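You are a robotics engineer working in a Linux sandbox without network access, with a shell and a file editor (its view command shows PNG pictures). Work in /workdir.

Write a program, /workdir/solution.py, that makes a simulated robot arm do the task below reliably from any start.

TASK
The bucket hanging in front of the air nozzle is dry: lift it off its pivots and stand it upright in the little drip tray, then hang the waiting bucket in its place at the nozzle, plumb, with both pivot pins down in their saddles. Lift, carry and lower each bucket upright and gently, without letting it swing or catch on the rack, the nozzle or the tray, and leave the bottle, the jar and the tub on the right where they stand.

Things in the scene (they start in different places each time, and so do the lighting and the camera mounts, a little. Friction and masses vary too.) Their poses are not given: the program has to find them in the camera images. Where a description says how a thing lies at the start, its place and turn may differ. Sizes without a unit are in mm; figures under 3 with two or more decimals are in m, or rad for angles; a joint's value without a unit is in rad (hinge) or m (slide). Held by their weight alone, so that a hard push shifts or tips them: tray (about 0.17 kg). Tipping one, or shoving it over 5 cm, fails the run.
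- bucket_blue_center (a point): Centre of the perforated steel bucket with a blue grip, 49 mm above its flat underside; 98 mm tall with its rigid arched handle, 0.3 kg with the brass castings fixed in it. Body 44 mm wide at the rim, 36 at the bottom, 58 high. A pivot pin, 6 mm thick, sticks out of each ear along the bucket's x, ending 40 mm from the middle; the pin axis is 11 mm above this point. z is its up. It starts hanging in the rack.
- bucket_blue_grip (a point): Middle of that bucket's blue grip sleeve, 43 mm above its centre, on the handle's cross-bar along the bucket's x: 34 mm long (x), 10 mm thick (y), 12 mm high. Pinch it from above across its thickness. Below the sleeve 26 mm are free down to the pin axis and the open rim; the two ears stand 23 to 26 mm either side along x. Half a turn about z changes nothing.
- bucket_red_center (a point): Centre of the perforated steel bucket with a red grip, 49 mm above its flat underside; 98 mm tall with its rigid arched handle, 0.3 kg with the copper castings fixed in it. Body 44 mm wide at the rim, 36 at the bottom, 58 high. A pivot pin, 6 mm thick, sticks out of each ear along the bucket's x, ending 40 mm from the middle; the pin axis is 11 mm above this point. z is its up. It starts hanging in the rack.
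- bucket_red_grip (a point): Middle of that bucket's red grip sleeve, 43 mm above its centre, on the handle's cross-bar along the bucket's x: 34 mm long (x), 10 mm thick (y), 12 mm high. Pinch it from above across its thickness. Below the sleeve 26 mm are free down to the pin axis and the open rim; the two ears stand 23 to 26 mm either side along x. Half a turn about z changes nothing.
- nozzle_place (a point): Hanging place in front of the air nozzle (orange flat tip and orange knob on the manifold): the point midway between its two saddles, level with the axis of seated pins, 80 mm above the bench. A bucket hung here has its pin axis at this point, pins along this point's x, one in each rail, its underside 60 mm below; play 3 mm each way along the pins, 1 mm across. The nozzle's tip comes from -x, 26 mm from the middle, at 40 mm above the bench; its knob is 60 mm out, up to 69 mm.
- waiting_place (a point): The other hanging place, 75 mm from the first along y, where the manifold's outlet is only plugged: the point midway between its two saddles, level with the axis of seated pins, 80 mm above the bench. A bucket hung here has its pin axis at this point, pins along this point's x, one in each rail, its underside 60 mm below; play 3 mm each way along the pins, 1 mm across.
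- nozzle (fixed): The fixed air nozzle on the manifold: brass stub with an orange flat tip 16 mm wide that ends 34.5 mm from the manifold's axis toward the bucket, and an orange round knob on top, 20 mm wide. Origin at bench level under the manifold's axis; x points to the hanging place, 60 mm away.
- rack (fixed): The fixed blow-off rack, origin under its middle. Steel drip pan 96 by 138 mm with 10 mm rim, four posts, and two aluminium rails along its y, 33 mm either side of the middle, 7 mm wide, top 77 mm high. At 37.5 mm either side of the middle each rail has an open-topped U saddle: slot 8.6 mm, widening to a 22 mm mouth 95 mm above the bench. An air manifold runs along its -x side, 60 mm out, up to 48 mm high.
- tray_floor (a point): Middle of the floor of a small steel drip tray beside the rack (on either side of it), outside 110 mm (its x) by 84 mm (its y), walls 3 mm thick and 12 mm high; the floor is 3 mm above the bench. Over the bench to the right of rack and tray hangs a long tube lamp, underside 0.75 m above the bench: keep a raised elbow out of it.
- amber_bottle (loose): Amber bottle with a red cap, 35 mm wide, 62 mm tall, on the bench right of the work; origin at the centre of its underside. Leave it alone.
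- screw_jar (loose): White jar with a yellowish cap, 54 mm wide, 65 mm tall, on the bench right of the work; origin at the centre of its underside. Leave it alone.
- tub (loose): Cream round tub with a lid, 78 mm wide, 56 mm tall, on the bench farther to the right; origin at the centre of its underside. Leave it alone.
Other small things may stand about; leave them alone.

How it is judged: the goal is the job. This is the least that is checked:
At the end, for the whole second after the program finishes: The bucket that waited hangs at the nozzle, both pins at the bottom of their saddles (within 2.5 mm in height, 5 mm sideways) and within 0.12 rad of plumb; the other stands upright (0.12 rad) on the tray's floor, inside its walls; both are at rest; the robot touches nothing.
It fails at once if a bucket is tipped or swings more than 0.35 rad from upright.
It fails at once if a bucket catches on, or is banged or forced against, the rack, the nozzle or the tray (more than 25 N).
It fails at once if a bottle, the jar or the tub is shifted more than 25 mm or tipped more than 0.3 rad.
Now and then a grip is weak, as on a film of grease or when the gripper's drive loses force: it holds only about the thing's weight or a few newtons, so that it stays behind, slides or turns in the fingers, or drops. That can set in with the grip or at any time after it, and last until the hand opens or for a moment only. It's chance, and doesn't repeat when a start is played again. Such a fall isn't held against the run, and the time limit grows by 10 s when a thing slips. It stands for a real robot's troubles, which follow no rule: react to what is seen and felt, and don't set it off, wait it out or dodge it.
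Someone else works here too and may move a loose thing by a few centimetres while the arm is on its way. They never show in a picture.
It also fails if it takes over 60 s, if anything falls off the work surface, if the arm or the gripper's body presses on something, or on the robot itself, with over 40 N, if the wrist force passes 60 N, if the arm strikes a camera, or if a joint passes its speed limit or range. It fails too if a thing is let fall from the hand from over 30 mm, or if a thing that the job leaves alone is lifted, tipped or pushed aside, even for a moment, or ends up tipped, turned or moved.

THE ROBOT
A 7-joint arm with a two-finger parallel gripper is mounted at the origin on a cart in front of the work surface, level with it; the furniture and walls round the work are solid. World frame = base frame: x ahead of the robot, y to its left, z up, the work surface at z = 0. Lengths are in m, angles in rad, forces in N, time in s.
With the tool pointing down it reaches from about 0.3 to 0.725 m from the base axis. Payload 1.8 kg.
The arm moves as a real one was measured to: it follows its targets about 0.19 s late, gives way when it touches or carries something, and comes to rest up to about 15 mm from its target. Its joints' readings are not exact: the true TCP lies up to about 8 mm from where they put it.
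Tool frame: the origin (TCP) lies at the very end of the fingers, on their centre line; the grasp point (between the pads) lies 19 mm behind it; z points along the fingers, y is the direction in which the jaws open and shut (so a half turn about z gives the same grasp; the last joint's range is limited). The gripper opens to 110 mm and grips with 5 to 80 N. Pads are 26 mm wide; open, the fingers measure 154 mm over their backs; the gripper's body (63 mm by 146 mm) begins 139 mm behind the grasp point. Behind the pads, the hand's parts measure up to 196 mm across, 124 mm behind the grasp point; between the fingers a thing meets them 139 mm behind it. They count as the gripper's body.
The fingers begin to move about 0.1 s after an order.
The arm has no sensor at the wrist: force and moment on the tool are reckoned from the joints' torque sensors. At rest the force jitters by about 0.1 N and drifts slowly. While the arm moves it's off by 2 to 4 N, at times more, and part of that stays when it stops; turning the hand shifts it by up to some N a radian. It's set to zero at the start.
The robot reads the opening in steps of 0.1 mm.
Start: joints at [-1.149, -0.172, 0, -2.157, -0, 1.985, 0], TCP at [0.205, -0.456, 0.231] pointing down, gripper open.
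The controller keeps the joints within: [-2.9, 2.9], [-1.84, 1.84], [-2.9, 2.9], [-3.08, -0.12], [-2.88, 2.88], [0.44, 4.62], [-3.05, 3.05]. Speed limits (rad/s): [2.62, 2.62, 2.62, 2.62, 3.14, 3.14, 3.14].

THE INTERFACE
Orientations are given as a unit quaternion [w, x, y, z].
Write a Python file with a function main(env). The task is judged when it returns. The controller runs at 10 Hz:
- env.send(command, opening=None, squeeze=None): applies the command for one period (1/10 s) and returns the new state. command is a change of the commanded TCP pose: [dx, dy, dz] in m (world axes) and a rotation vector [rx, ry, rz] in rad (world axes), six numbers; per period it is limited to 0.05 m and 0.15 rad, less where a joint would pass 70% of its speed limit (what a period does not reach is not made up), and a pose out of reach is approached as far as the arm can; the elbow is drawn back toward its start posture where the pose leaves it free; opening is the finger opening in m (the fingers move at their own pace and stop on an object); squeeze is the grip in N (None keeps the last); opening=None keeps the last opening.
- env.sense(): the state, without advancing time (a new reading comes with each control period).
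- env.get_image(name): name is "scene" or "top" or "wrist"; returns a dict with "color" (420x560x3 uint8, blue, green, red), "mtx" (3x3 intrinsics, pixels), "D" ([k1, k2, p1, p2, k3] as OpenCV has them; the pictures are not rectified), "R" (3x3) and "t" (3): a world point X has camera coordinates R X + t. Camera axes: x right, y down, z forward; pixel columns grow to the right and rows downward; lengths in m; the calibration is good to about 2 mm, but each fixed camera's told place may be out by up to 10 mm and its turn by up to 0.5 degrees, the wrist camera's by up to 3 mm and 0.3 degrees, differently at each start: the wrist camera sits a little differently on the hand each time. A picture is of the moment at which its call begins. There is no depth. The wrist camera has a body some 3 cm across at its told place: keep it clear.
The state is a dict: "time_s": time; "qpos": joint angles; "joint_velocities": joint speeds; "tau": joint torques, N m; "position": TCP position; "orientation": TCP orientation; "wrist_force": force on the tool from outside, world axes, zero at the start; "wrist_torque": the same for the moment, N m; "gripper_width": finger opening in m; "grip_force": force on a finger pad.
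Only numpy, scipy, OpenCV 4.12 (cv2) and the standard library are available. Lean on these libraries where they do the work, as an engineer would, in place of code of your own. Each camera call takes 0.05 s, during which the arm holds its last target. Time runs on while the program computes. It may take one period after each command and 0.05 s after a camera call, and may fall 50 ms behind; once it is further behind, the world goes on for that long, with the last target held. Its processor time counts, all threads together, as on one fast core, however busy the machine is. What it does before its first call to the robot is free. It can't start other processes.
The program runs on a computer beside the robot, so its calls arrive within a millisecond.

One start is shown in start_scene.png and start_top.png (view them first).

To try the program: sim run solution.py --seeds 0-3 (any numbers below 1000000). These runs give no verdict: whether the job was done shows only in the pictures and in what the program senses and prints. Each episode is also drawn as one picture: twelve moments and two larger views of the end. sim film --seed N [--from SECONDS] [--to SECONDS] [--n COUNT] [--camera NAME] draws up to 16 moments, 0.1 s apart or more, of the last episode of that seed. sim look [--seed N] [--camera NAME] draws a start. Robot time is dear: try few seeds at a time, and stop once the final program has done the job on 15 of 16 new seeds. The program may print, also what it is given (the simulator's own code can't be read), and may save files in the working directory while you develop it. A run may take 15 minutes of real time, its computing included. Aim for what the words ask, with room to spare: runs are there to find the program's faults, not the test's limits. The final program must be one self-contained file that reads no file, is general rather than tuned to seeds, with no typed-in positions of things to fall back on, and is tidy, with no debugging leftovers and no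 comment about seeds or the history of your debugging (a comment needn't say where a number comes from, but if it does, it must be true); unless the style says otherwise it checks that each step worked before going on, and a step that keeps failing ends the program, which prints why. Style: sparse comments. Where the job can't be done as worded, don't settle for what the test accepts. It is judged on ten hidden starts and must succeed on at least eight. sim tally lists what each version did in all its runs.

View /workdir/start_scene.png

View /workdir/start_top.png

```bash
cd /workdir; ls -la; sim --help; sim run --help; sim look --help; sim film --help; nproc; python3 -c "import cv2,scipy,numpy;print(cv2.__version__,scipy.__version__,numpy.__version__)"
```

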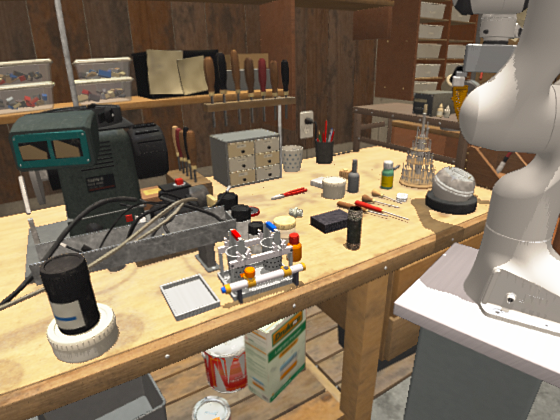

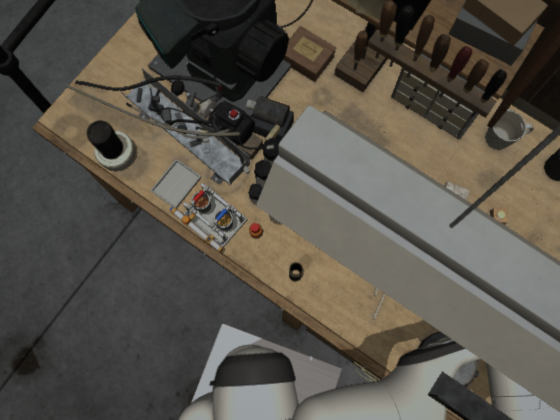

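```text
total 668
drwxr-xr-x  3 agent agent   4096 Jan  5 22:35 .
drwxr-xr-x 23 root  root    4096 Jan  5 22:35 ..
drwxr-xr-x  2 agent agent   4096 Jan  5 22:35 pics
-rw-r--r--  1 agent agent 369222 Jan  1  1970 start_scene.png
-rw-r--r--  1 agent agent 295238 Jan  1  1970 start_top.png
usage: sim [-h] {run,look,film,tally} ...

positional arguments:
  {run,look,film,tally}

options:
  -h, --help            show this help message and exit
usage: sim run [-h] [--seeds SEEDS] [--film] program

positional arguments:
  program

options:
  -h, --help     show this help message and exit
  --seeds SEEDS
  --film
usage: sim look [-h] [--seed SEED] [--camera CAMERA]

options:
  -h, --help       show this help message and exit
  --seed SEED
  --camera CAMERA
usage: sim film [-h] [--seed SEED] [--from START] [--to STOP] [--n N]
                [--camera CAMERA]

options:
  -h, --help       show this help message and exit
  --seed SEED
  --from START
  --to STOP
  --n N
  --camera CAMERA
4
4.12.0 1.16.1 2.3.5
```

```bash
cd /workdir; for s in 1 2 3; do sim look --seed $s --camera top; done; sim look --seed 1 --camera wrist; ls pics
mkdir -p d; cat > probe.py <<'E'
import numpy as np, pickle, time
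def main(env):
    s=env.sense(); 
    ims={n:env.get_image(n) for n in ('scene','top','wrist')}
    np.set_printoptions(precision=4,suppress=True)
    tag='%d'%(abs(ims['top']['t'][0])*1e7%100000)
    print(tag,s)
    for n,i in ims.items(): print(n,i['mtx'],i['D'],i['R'],-np.array(i['R']).T@i['t'])
    pickle.dump((s,ims),open('d/start_%s.pkl'%tag,'wb'))
E
sim run probe.py --seeds 0; ls d pics
```

```text
picture: /workdir/pics/look_1.png
picture: /workdir/pics/look_2.png
picture: /workdir/pics/look_3.png
picture: /workdir/pics/look_4.png
look_1.png
look_2.png
look_3.png
look_4.png
seed 0: ran (1.45 s)
  peaks (forces smoothed over 0.04 s; joint_speed as a share of its limit): {'wrist_N': 0.06, 'joint_speed': 0.0}
  printed:
    6840 {'time_s': 0.0, 'qpos': array([-1.149 , -0.1724,  0.0001, -2.1561, -0.    ,  1.9852,  0.    ]), 'joint_velocities': array([-0.0018, -0.0004, -0.0015,  0.0005,  0.0009,  0.0028, -0.0006]), 'tau': array([ -0.0299, -26.7802,  -0.1763,  24.9664,   0.7417,   2.6133,
             0.0243]), 'position': array([ 0.2049, -0.4565,  0.2318]), 'orientation': array([ 0.0004,  0.8395, -0.5434,  0.0006]), 'wrist_force': array([0., 0., 0.]), 'wrist_torque': array([-0.0039, -0.0025, -0.0059]), 'grip_force': 0.0, 'gripper_width': 0.110544}
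    scene [[369.4307   0.     278.5965]
     [  0.     369.4307 209.5655]
     [  0.       0.       1.    ]] [-0.0791  0.      0.      0.      0.    ] [[-0.7466 -0.6647 -0.0255]
     [-0.23    0.2939 -0.9278]
     [ 0.6242 -0.6868 -0.3723]] [-0.1047  0.6988  0.4133]
    top [[556.9944   0.     281.4682]
     [  0.     556.9944 209.0885]
     [  0.       0.       1.    ]] [-0.0986  0.      0.      0.      0.    ] [[ 0.3843 -0.9232  0.0003]
     [-0.8889 -0.3701 -0.27  ]
     [ 0.2494  0.1035 -0.9629]] [ 0.1333 -0.0098  1.4215]
    wrist [[321.166    0.     279.7428]
     [  0.     321.166  210.363 ]
     [  0.       0.       1.    ]] [-0.0243  0.      0.      0.      0.    ] [[-0.9121 -0.41   -0.0003]
     [-0.3991  0.8879  0.2289]
     [-0.0936  0.2089 -0.9734]] [ 0.254  -0.5179  0.4522]
1 run
d:
start_6840.pkl

pics:
look_1.png
look_2.png
look_3.png
look_4.png
```

```bash
cd /workdir; python3 -c "
import cv2,numpy as np
a=[cv2.imread('pics/look_%d.png'%i) for i in (1,2,3,4)]
print([x.shape for x in a])
cv2.imwrite('m.png',np.vstack([np.hstack(a[:2]),np.hstack(a[2:])]))
s=cv2.imread('start_scene.png')[200:330,150:330];t=cv2.imread('start_top.png')[145:275,125:305]
cv2.imwrite('m2.png',cv2.resize(np.hstack([s,t]),None,fx=4.5,fy=4.5,interpolation=cv2.INTER_CUBIC))
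"
```

View /workdir/m.png

View /workdir/m2.png

```text
[(420, 560, 3), (420, 560, 3), (420, 560, 3), (420, 560, 3)]
```

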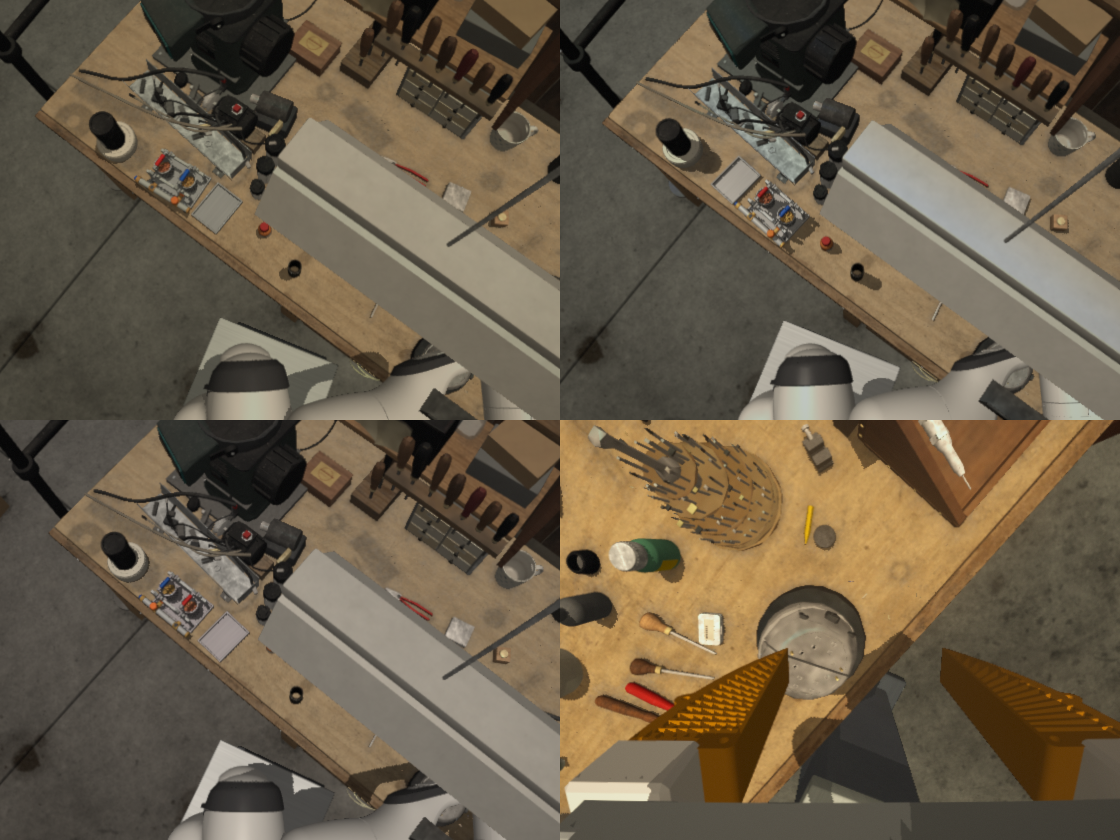

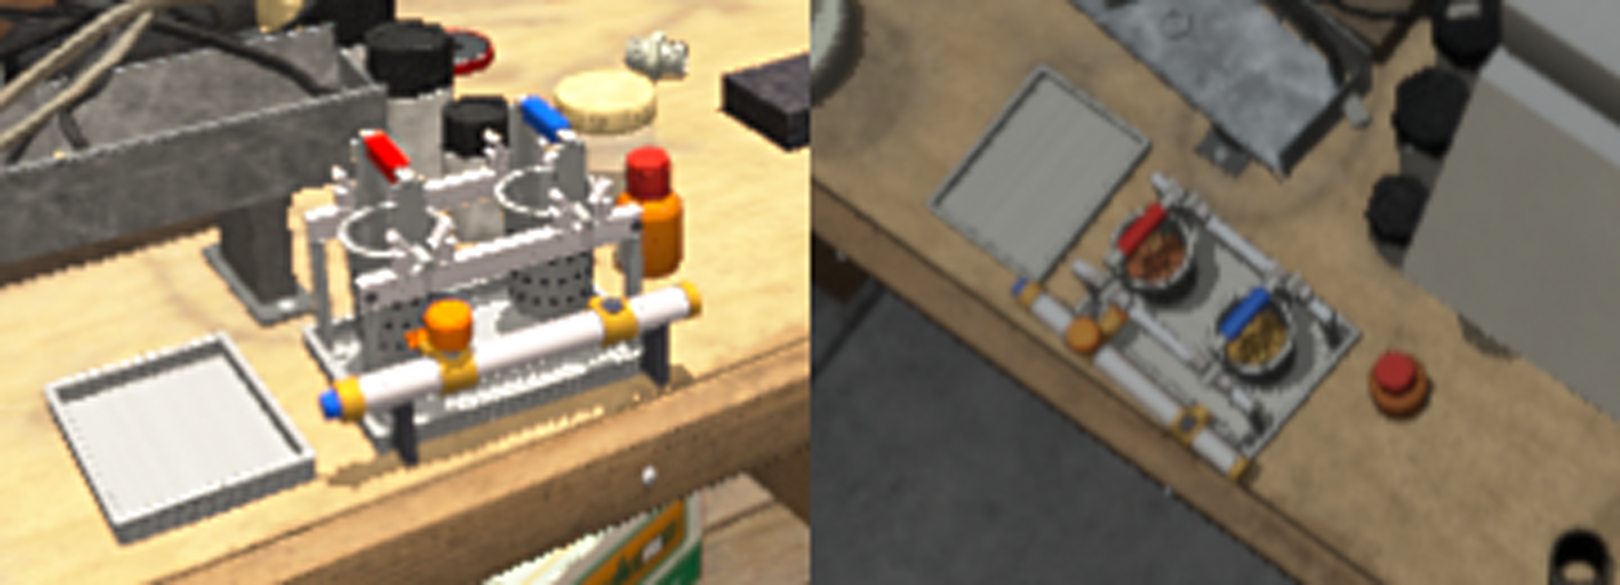

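```bash
cd /workdir; sim run probe.py --seeds 1-7 | grep -E "^seed|time_s" | cut -c1-40; cat > c.py <<'E'
import numpy as np, cv2, pickle, glob
def project(im,P):
    P=np.asarray(P,float); c=P.reshape(-1,3)@np.asarray(im['R']).T+im['t']; x=c[:,:2]/c[:,2:]
    x=x*(1+im['D'][0]*(x**2).sum(1,keepdims=True)); K=im['mtx']
    return (x*[K[0,0],K[1,1]]+K[:2,2]).reshape(P.shape[:-1]+(2,))
def ortho(im,z,x0,x1,y0,y1,r=0.001):
    X,Y=np.meshgrid(np.arange(x1,x0,-r),np.arange(y1,y0,-r),indexing='ij')
    uv=project(im,np.stack([X,Y,X*0+z],-1)).astype(np.float32)
    return cv2.remap(im['color'],uv,None,cv2.INTER_LINEAR)
E
python3 -c "
from c import *
import os
o=[]
for f in sorted(glob.glob('d/start*'),key=os.path.getmtime):
    s,ims=pickle.load(open(f,'rb')); o.append(ortho(ims['top'],0.0,0.25,0.65,0.0,0.45))
    from scipy.spatial.transform import Rotation as R
    Rt=R.from_quat(s['orientation'],scalar_first=True).as_matrix(); w=ims['wrist']
    print(f,Rt.T@(-w['R'].T@w['t']-s['position']),R.from_matrix(Rt.T@w['R'].T).as_rotvec(),w['mtx'][0],w['D'][0])
cv2.imwrite('m.png',np.vstack([np.hstack(o[:4]),np.hstack(o[4:8])]))
"
```

View /workdir/m.png

```text
seed 1: ran (1.45 s)
    91686 {'time_s': 0.0, 'qpos': array(
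seed 2: ran (1.45 s)
    61759 {'time_s': 0.0, 'qpos': array(
seed 3: ran (1.45 s)
    23766 {'time_s': 0.0, 'qpos': array(
seed 4: ran (1.45 s)
    89781 {'time_s': 0.0, 'qpos': array(
seed 5: ran (1.45 s)
    657 {'time_s': 0.0, 'qpos': array([-
seed 6: ran (1.45 s)
    4434 {'time_s': 0.0, 'qpos': array([
seed 7: ran (1.45 s)
    74501 {'time_s': 0.0, 'qpos': array(
d/start_6840.pkl [ 0.0763803  -0.01968683 -0.22035168] [-0.1823211  -0.18263416  1.56249795] [321.16599708   0.         279.74276168] -0.024347892966888836
d/start_23766.pkl [ 0.07638046 -0.01968877 -0.22035161] [-0.18232474 -0.18263337  1.56249814] [321.16599708   0.         279.74276168] -0.024347892966888836
d/start_61759.pkl [ 0.07637927 -0.01969162 -0.22035039] [-0.18232299 -0.18263849  1.56250268] [321.16599708   0.         279.74276168] -0.024347892966888836
d/start_91686.pkl [ 0.07638027 -0.01968982 -0.22035209] [-0.18232247 -0.18263474  1.5625003 ] [321.16599708   0.         279.74276168] -0.024347892966888836
d/start_89781.pkl [ 0.07637984 -0.0196892  -0.22035087] [-0.18232364 -0.18263607  1.5625029 ] [321.16599708   0.         279.74276168] -0.024347892966888836
d/start_657.pkl [ 0.07638052 -0.01969071 -0.22035189] [-0.18232076 -0.1826327   1.56250349] [321.16599708   0.         279.74276168] -0.024347892966888836
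d/start_4434.pkl [ 0.07638054 -0.01969046 -0.22035068] [-0.18232361 -0.18263892  1.56249874] [321.16599708   0.         279.74276168] -0.024347892966888836
d/start_74501.pkl [ 0.07638226 -0.01969262 -0.22035319] [-0.18231948 -0.18263087  1.56249883] [321.16599708   0.         279.74276168] -0.024347892966888836
```

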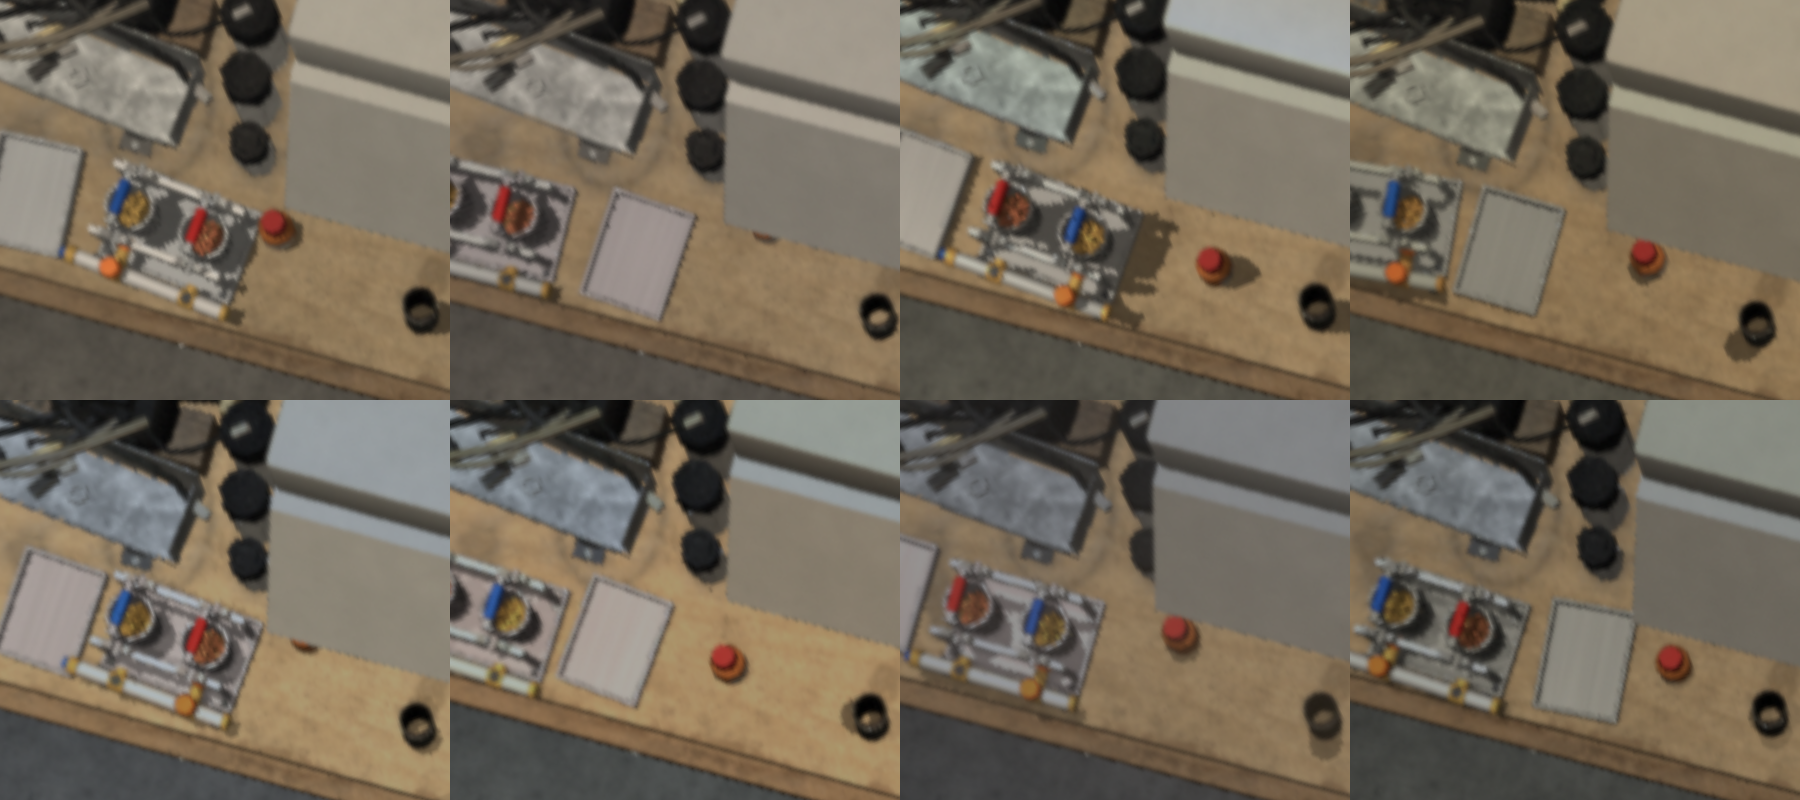

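```bash
cd /workdir; cat > base.py <<'E'
import itertools, pickle
import cv2
import numpy as np
from scipy.spatial.transform import Rotation

def project(im, P):
    P = np.asarray(P, float)
    c = P.reshape(-1, 3) @ im["R"].T + im["t"]
    x = c[:, :2] / c[:, 2:]
    x = x * (1 + im["D"][0] * np.minimum((x ** 2).sum(1, keepdims=True), 3))
    return (x * np.diag(im["mtx"])[:2] + im["mtx"][:2, 2]).reshape(P.shape[:-1] + (2,))

def on_plane(im, uv, z):
    x = cv2.undistortPoints(np.asarray(uv, float).reshape(-1, 1, 2), im["mtx"], im["D"])[:, 0]
    d = np.c_[x, np.ones(len(x))] @ im["R"]
    o = -im["R"].T @ im["t"]
    return (o + d * ((z - o[2]) / d[:, 2:])).reshape(np.shape(uv)[:-1] + (3,))

def mask(im, colour):
    h, s, v = cv2.split(cv2.cvtColor(im["color"], cv2.COLOR_BGR2HSV))
    if colour == "red": m = ((h <= 4) | (h >= 172)) & (s > 140)
    elif colour == "blue": m = (h >= 100) & (h <= 122) & (s > 120)
    else: m = (h >= 7) & (h <= 17) & (s > 165)
    return (m & (v > 45)).astype(np.uint8)

def blobs(im, colour, z, amin=8):
    n, lab, st, c = cv2.connectedComponentsWithStats(mask(im, colour))
    return [(on_plane(im, c[i], z), st[i,4]) for i in range(1, n) if st[i, 4] >= amin]

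def coarse(im):
    best = None
    knobs = blobs(im, "orange", 0.065)
    for (r,ar), (b,ab) in itertools.product(blobs(im, "red", 0.114), blobs(im, "blue", 0.114)):
        d = (r - b)[:2]; L = np.linalg.norm(d)
        if abs(L - 0.075) > 0.012: continue
        for sgn, (name, g), (k,ak) in itertools.product((1, -1), (("red", r), ("blue", b)), knobs):
            x = sgn * np.array([d[1], -d[0]]) / L
            e = abs(L - 0.075) + np.linalg.norm(g[:2] - 0.06 * x - k[:2])
            if best is None or e < best[0]: best = (e, name, r, b, np.arctan2(x[1], x[0]),ar,ab,ak)
    return best

def down(yaw): return Rotation.from_euler("xz", [np.pi, yaw])
E
python3 -c "
from base import *
import glob
np.set_printoptions(precision=3,suppress=True)
for f in sorted(glob.glob('d/start*')):
    s,ims=pickle.load(open(f,'rb')); print(coarse(ims['top']))
"
cat base.py > probe2.py; cat >> probe2.py <<'E'
def main(env):
    np.set_printoptions(precision=4,suppress=True,linewidth=200)
    s=env.sense(); top=env.get_image('top'); tag='%d'%(abs(top['t'][0])*1e7%100000)
    e,name,r,b,yaw,*_=coarse(top)
    st={'p':s['position'].copy(),'R':Rotation.from_quat(s['orientation'],scalar_first=True)}
    log=[];ims=[(s,env.get_image('wrist'))]
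    def move(p,R,T,hold=8,op=None):
        p0,R0=st['p'],st['R']; n=int(T*10); rv=(R*R0.inv()).as_rotvec()
        for i in range(1,n+1+hold):
            u=min(i/n,1); u=u*u*(3-2*u)
            pi=p0+(p-p0)*u; Ri=Rotation.from_rotvec(rv*u)*R0
            s=env.send(np.r_[pi-st['p'],(Ri*st['R'].inv()).as_rotvec()],opening=op); st['p'],st['R']=pi,Ri
            log.append((s,pi,Ri.as_quat()))
        print(s['time_s'],s['position']-p,(Rotation.from_quat(s['orientation'],scalar_first=True)*R.inv()).as_rotvec(),s['wrist_force'],s['qpos'])
        ims.append((s,env.get_image('wrist')))
    mid=(r+b)/2; X=np.array([np.cos(yaw),np.sin(yaw),0]);Y=np.array([-X[1],X[0],0]);Z=np.array([0,0,1.])
    mid[2]=0
    move(np.array([0.4,-0.05,0.235]),down(-0.6),2,0)
    move(mid-0.04*X+0.23*Z,down(yaw),2)
    move(mid-0.04*X+0.16*Z,down(yaw),1)
    move(mid-0.04*X+0.16*Z+0.1*Y,down(yaw),1)
    move(mid-0.04*X+0.16*Z-0.1*Y,down(yaw),1.5)
    g=(r if name=='red' else b).copy(); g[2]=0
    move(g+0.15*Z,down(yaw),1,op=0.04)
    move(g+0.15*Z+0.003*X,down(yaw),0.3,op=0.01)
    move(g+0.15*Z+0.003*Y,down(yaw),0.3,op=0.0)
    move(g+0.153*Z,down(yaw),0.3,op=0.06)
    move(g+0.153*Z+0.02*X,down(yaw),3)
    move(g+0.153*Z,down(yaw),3)
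    pickle.dump((log,ims,top),open('d/p2_%s.pkl'%tag,'wb'))
E
sim run probe2.py --seeds 0-1
```

```text
(np.float64(0.001905711308217457), 'blue', array([0.421, 0.365, 0.114]), array([0.438, 0.437, 0.114]), np.float64(-0.23608746873928813), np.int32(46), np.int32(41), np.int32(47))
(np.float64(0.0072046745823580935), 'blue', array([0.429, 0.359, 0.114]), array([0.408, 0.288, 0.114]), np.float64(-0.2837974676391542), np.int32(47), np.int32(37), np.int32(13))
(np.float64(0.0020454348021034176), 'blue', array([0.426, 0.322, 0.114]), array([0.401, 0.252, 0.114]), np.float64(-0.336280428088267), np.int32(56), np.int32(51), np.int32(44))
(np.float64(0.002953022840677449), 'red', array([0.445, 0.443, 0.114]), array([0.421, 0.373, 0.114]), np.float64(-0.32118948804558956), np.int32(49), np.int32(48), np.int32(40))
(np.float64(0.0028586382724146036), 'blue', array([0.401, 0.233, 0.114]), array([0.428, 0.304, 0.114]), np.float64(-0.3693479353321827), np.int32(52), np.int32(44), np.int32(48))
(np.float64(0.002235766837093533), 'blue', array([0.407, 0.313, 0.114]), array([0.43 , 0.384, 0.114]), np.float64(-0.30939599910902615), np.int32(55), np.int32(47), np.int32(47))
(np.float64(0.0028361638217469084), 'red', array([0.392, 0.232, 0.114]), array([0.418, 0.302, 0.114]), np.float64(-0.3520134580384556), np.int32(52), np.int32(47), np.int32(41))
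(np.float64(0.0017256929321890129), 'blue', array([0.438, 0.448, 0.114]), array([0.425, 0.374, 0.114]), np.float64(-0.18418698906492448), np.int32(54), np.int32(49), np.int32(51))
seed 0: ran (25.35 s)
  peaks (forces smoothed over 0.04 s; joint_speed as a share of its limit): {'wrist_N': 1.17, 'joint_speed': 0.24}
  printed:
    2.1 [-0.0119 -0.0157 -0.0031] [-0.0236  0.0076  0.0009] [-5.0652  0.5322 -1.9069] [-0.5665 -0.5402  0.3657 -2.4582  0.1719  1.941   0.2868]
    4.95 [-0.0081 -0.0034 -0.0019] [0.0066 0.0161 0.0076] [-6.5109 -0.9368 -1.3934] [ 0.1957 -0.2988  0.4067 -2.2647  0.1426  1.9754  0.8902]
    6.8 [-0.0043  0.0006  0.0019] [0.0082 0.0227 0.0074] [-5.7039  0.1643 -0.7946] [ 0.4045 -0.1954  0.2261 -2.3578  0.0759  2.1521  0.9458]
    8.65 [-0.0032  0.0005 -0.0028] [0.0214 0.0051 0.0072] [-6.2974 -1.0014  0.5118] [ 0.5729  0.0509  0.1616 -2.0964  0.0134  2.1571  1.0891]
    11.0 [-0.0009  0.007  -0.0019] [ 0.0065  0.0198 -0.0176] [-5.3296  0.301  -0.2962] [ 0.5381 -0.4222 -0.0249 -2.5894  0.0064  2.1534  0.8988]
    12.85 [-0.0022 -0.0044 -0.0027] [0.0028 0.003  0.0123] [-5.9337  0.0708 -0.1032] [ 0.5714 -0.032   0.0384 -2.2223  0.0064  2.1894  0.9631]
    14.0 [-0.0034 -0.0038 -0.0017] [0.0042 0.0014 0.0094] [-7.3205 -0.2908 -0.1282] [ 0.5749 -0.032   0.0323 -2.2202  0.0064  2.1894  0.9634]
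    15.15 [-0.0034 -0.0041 -0.0016] [0.0046 0.001  0.0123] [-6.4829 -1.6464 -0.753 ] [ 0.5861 -0.0308  0.0285 -2.2184  0.0064  2.1894  0.968 ]
    16.3 [-0.0011 -0.0021 -0.0041] [0.0054 0.0002 0.0096] [-5.3789 -0.7272 -1.1203] [ 0.59   -0.0308  0.022  -2.2174  0.0064  2.1894  0.968 ]
    20.15 [-0.0036  0.0011 -0.0021] [ 0.0105 -0.0061 -0.0142] [-5.3053 -0.8068 -0.8605] [ 0.5912 -0.0089 -0.003  -2.1874  0.0064  2.1894  0.968 ]
    24.0 [ 0.0072  0.0019 -0.0026] [ 0.0074 -0.0015  0.0066] [-5.6267 -0.9185 -0.8858] [ 0.6035 -0.0089  0.0054 -2.1874  0.0064  2.184   0.968 ]
seed 1: ran (25.35 s)
  peaks (forces smoothed over 0.04 s; joint_speed as a share of its limit): {'wrist_N': 1.17, 'joint_speed': 0.25}
  printed:
    2.1 [-0.0119 -0.0157 -0.0031] [-0.0236  0.0076  0.0009] [ 2.0622  3.4583 -1.2537] [-0.5665 -0.5402  0.3657 -2.4582  0.1719  1.941   0.2868]
    4.95 [-0.0019 -0.0002 -0.0036] [0.016  0.0025 0.0056] [ 1.5838  4.1523 -0.1622] [ 0.3234  0.043   0.497  -1.9286 -0.0084  1.9763  1.0018]
    6.8 [-0.0032 -0.0016 -0.0006] [-0.0014  0.0232  0.0073] [ 1.9606  5.4858 -0.0894] [ 0.5626  0.1144  0.2568 -2.0058 -0.0151  2.0994  1.0026]
    8.65 [-0.0016 -0.0023 -0.0023] [0.0134 0.0033 0.0079] [1.4321 4.7651 0.6235] [ 0.7675  0.3518  0.145  -1.6821 -0.0436  2.0386  1.0993]
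    11.0 [ 0.0044 -0.0039 -0.0022] [-0.033   0.0001 -0.0081] [3.6226 5.5488 0.3556] [ 0.711  -0.1057 -0.0002 -2.2747 -0.0297  2.1471  0.9197]
    12.85 [ 0.0026 -0.0103 -0.0019] [-0.0171 -0.0153 -0.0023] [1.4042 5.0455 1.7913] [ 0.7122  0.0819  0.0053 -2.0784 -0.0281  2.1603  0.9197]
    14.0 [ 0.0008 -0.0087 -0.0014] [-0.016  -0.0166 -0.0023] [2.1245 5.2518 1.4582] [ 0.7122  0.0842  0.0053 -2.0743 -0.0281  2.1603  0.9197]
    15.15 [ 0.0022 -0.0102 -0.0014] [-0.0153 -0.0166  0.0009] [2.0085 5.4573 0.4337] [ 0.7158  0.0855  0.0053 -2.0726 -0.0276  2.1603  0.9197]
    16.3 [ 0.0032 -0.0068 -0.0038] [-0.0145 -0.0175  0.0009] [ 1.3854  5.1569 -0.1906] [ 0.7158  0.0855  0.0053 -2.0714 -0.0276  2.1603  0.9197]
    20.15 [ 0.001  -0.0048 -0.0019] [-0.0108 -0.0241 -0.0082] [ 2.4167  2.7648 -0.1891] [ 0.7066  0.1115 -0.0072 -2.0342 -0.0276  2.1569  0.9069]
    24.0 [ 0.012  -0.0021 -0.0032] [-0.0127 -0.0177  0.0081] [2.9619 5.707  1.2095] [ 0.7122  0.1115  0.0044 -2.0362 -0.026   2.1526  0.9069]
seed 0 drawn, picture: /workdir/pics/film_10_0.png
seed 1 drawn, picture: /workdir/pics/film_10_1.png
2 run
```

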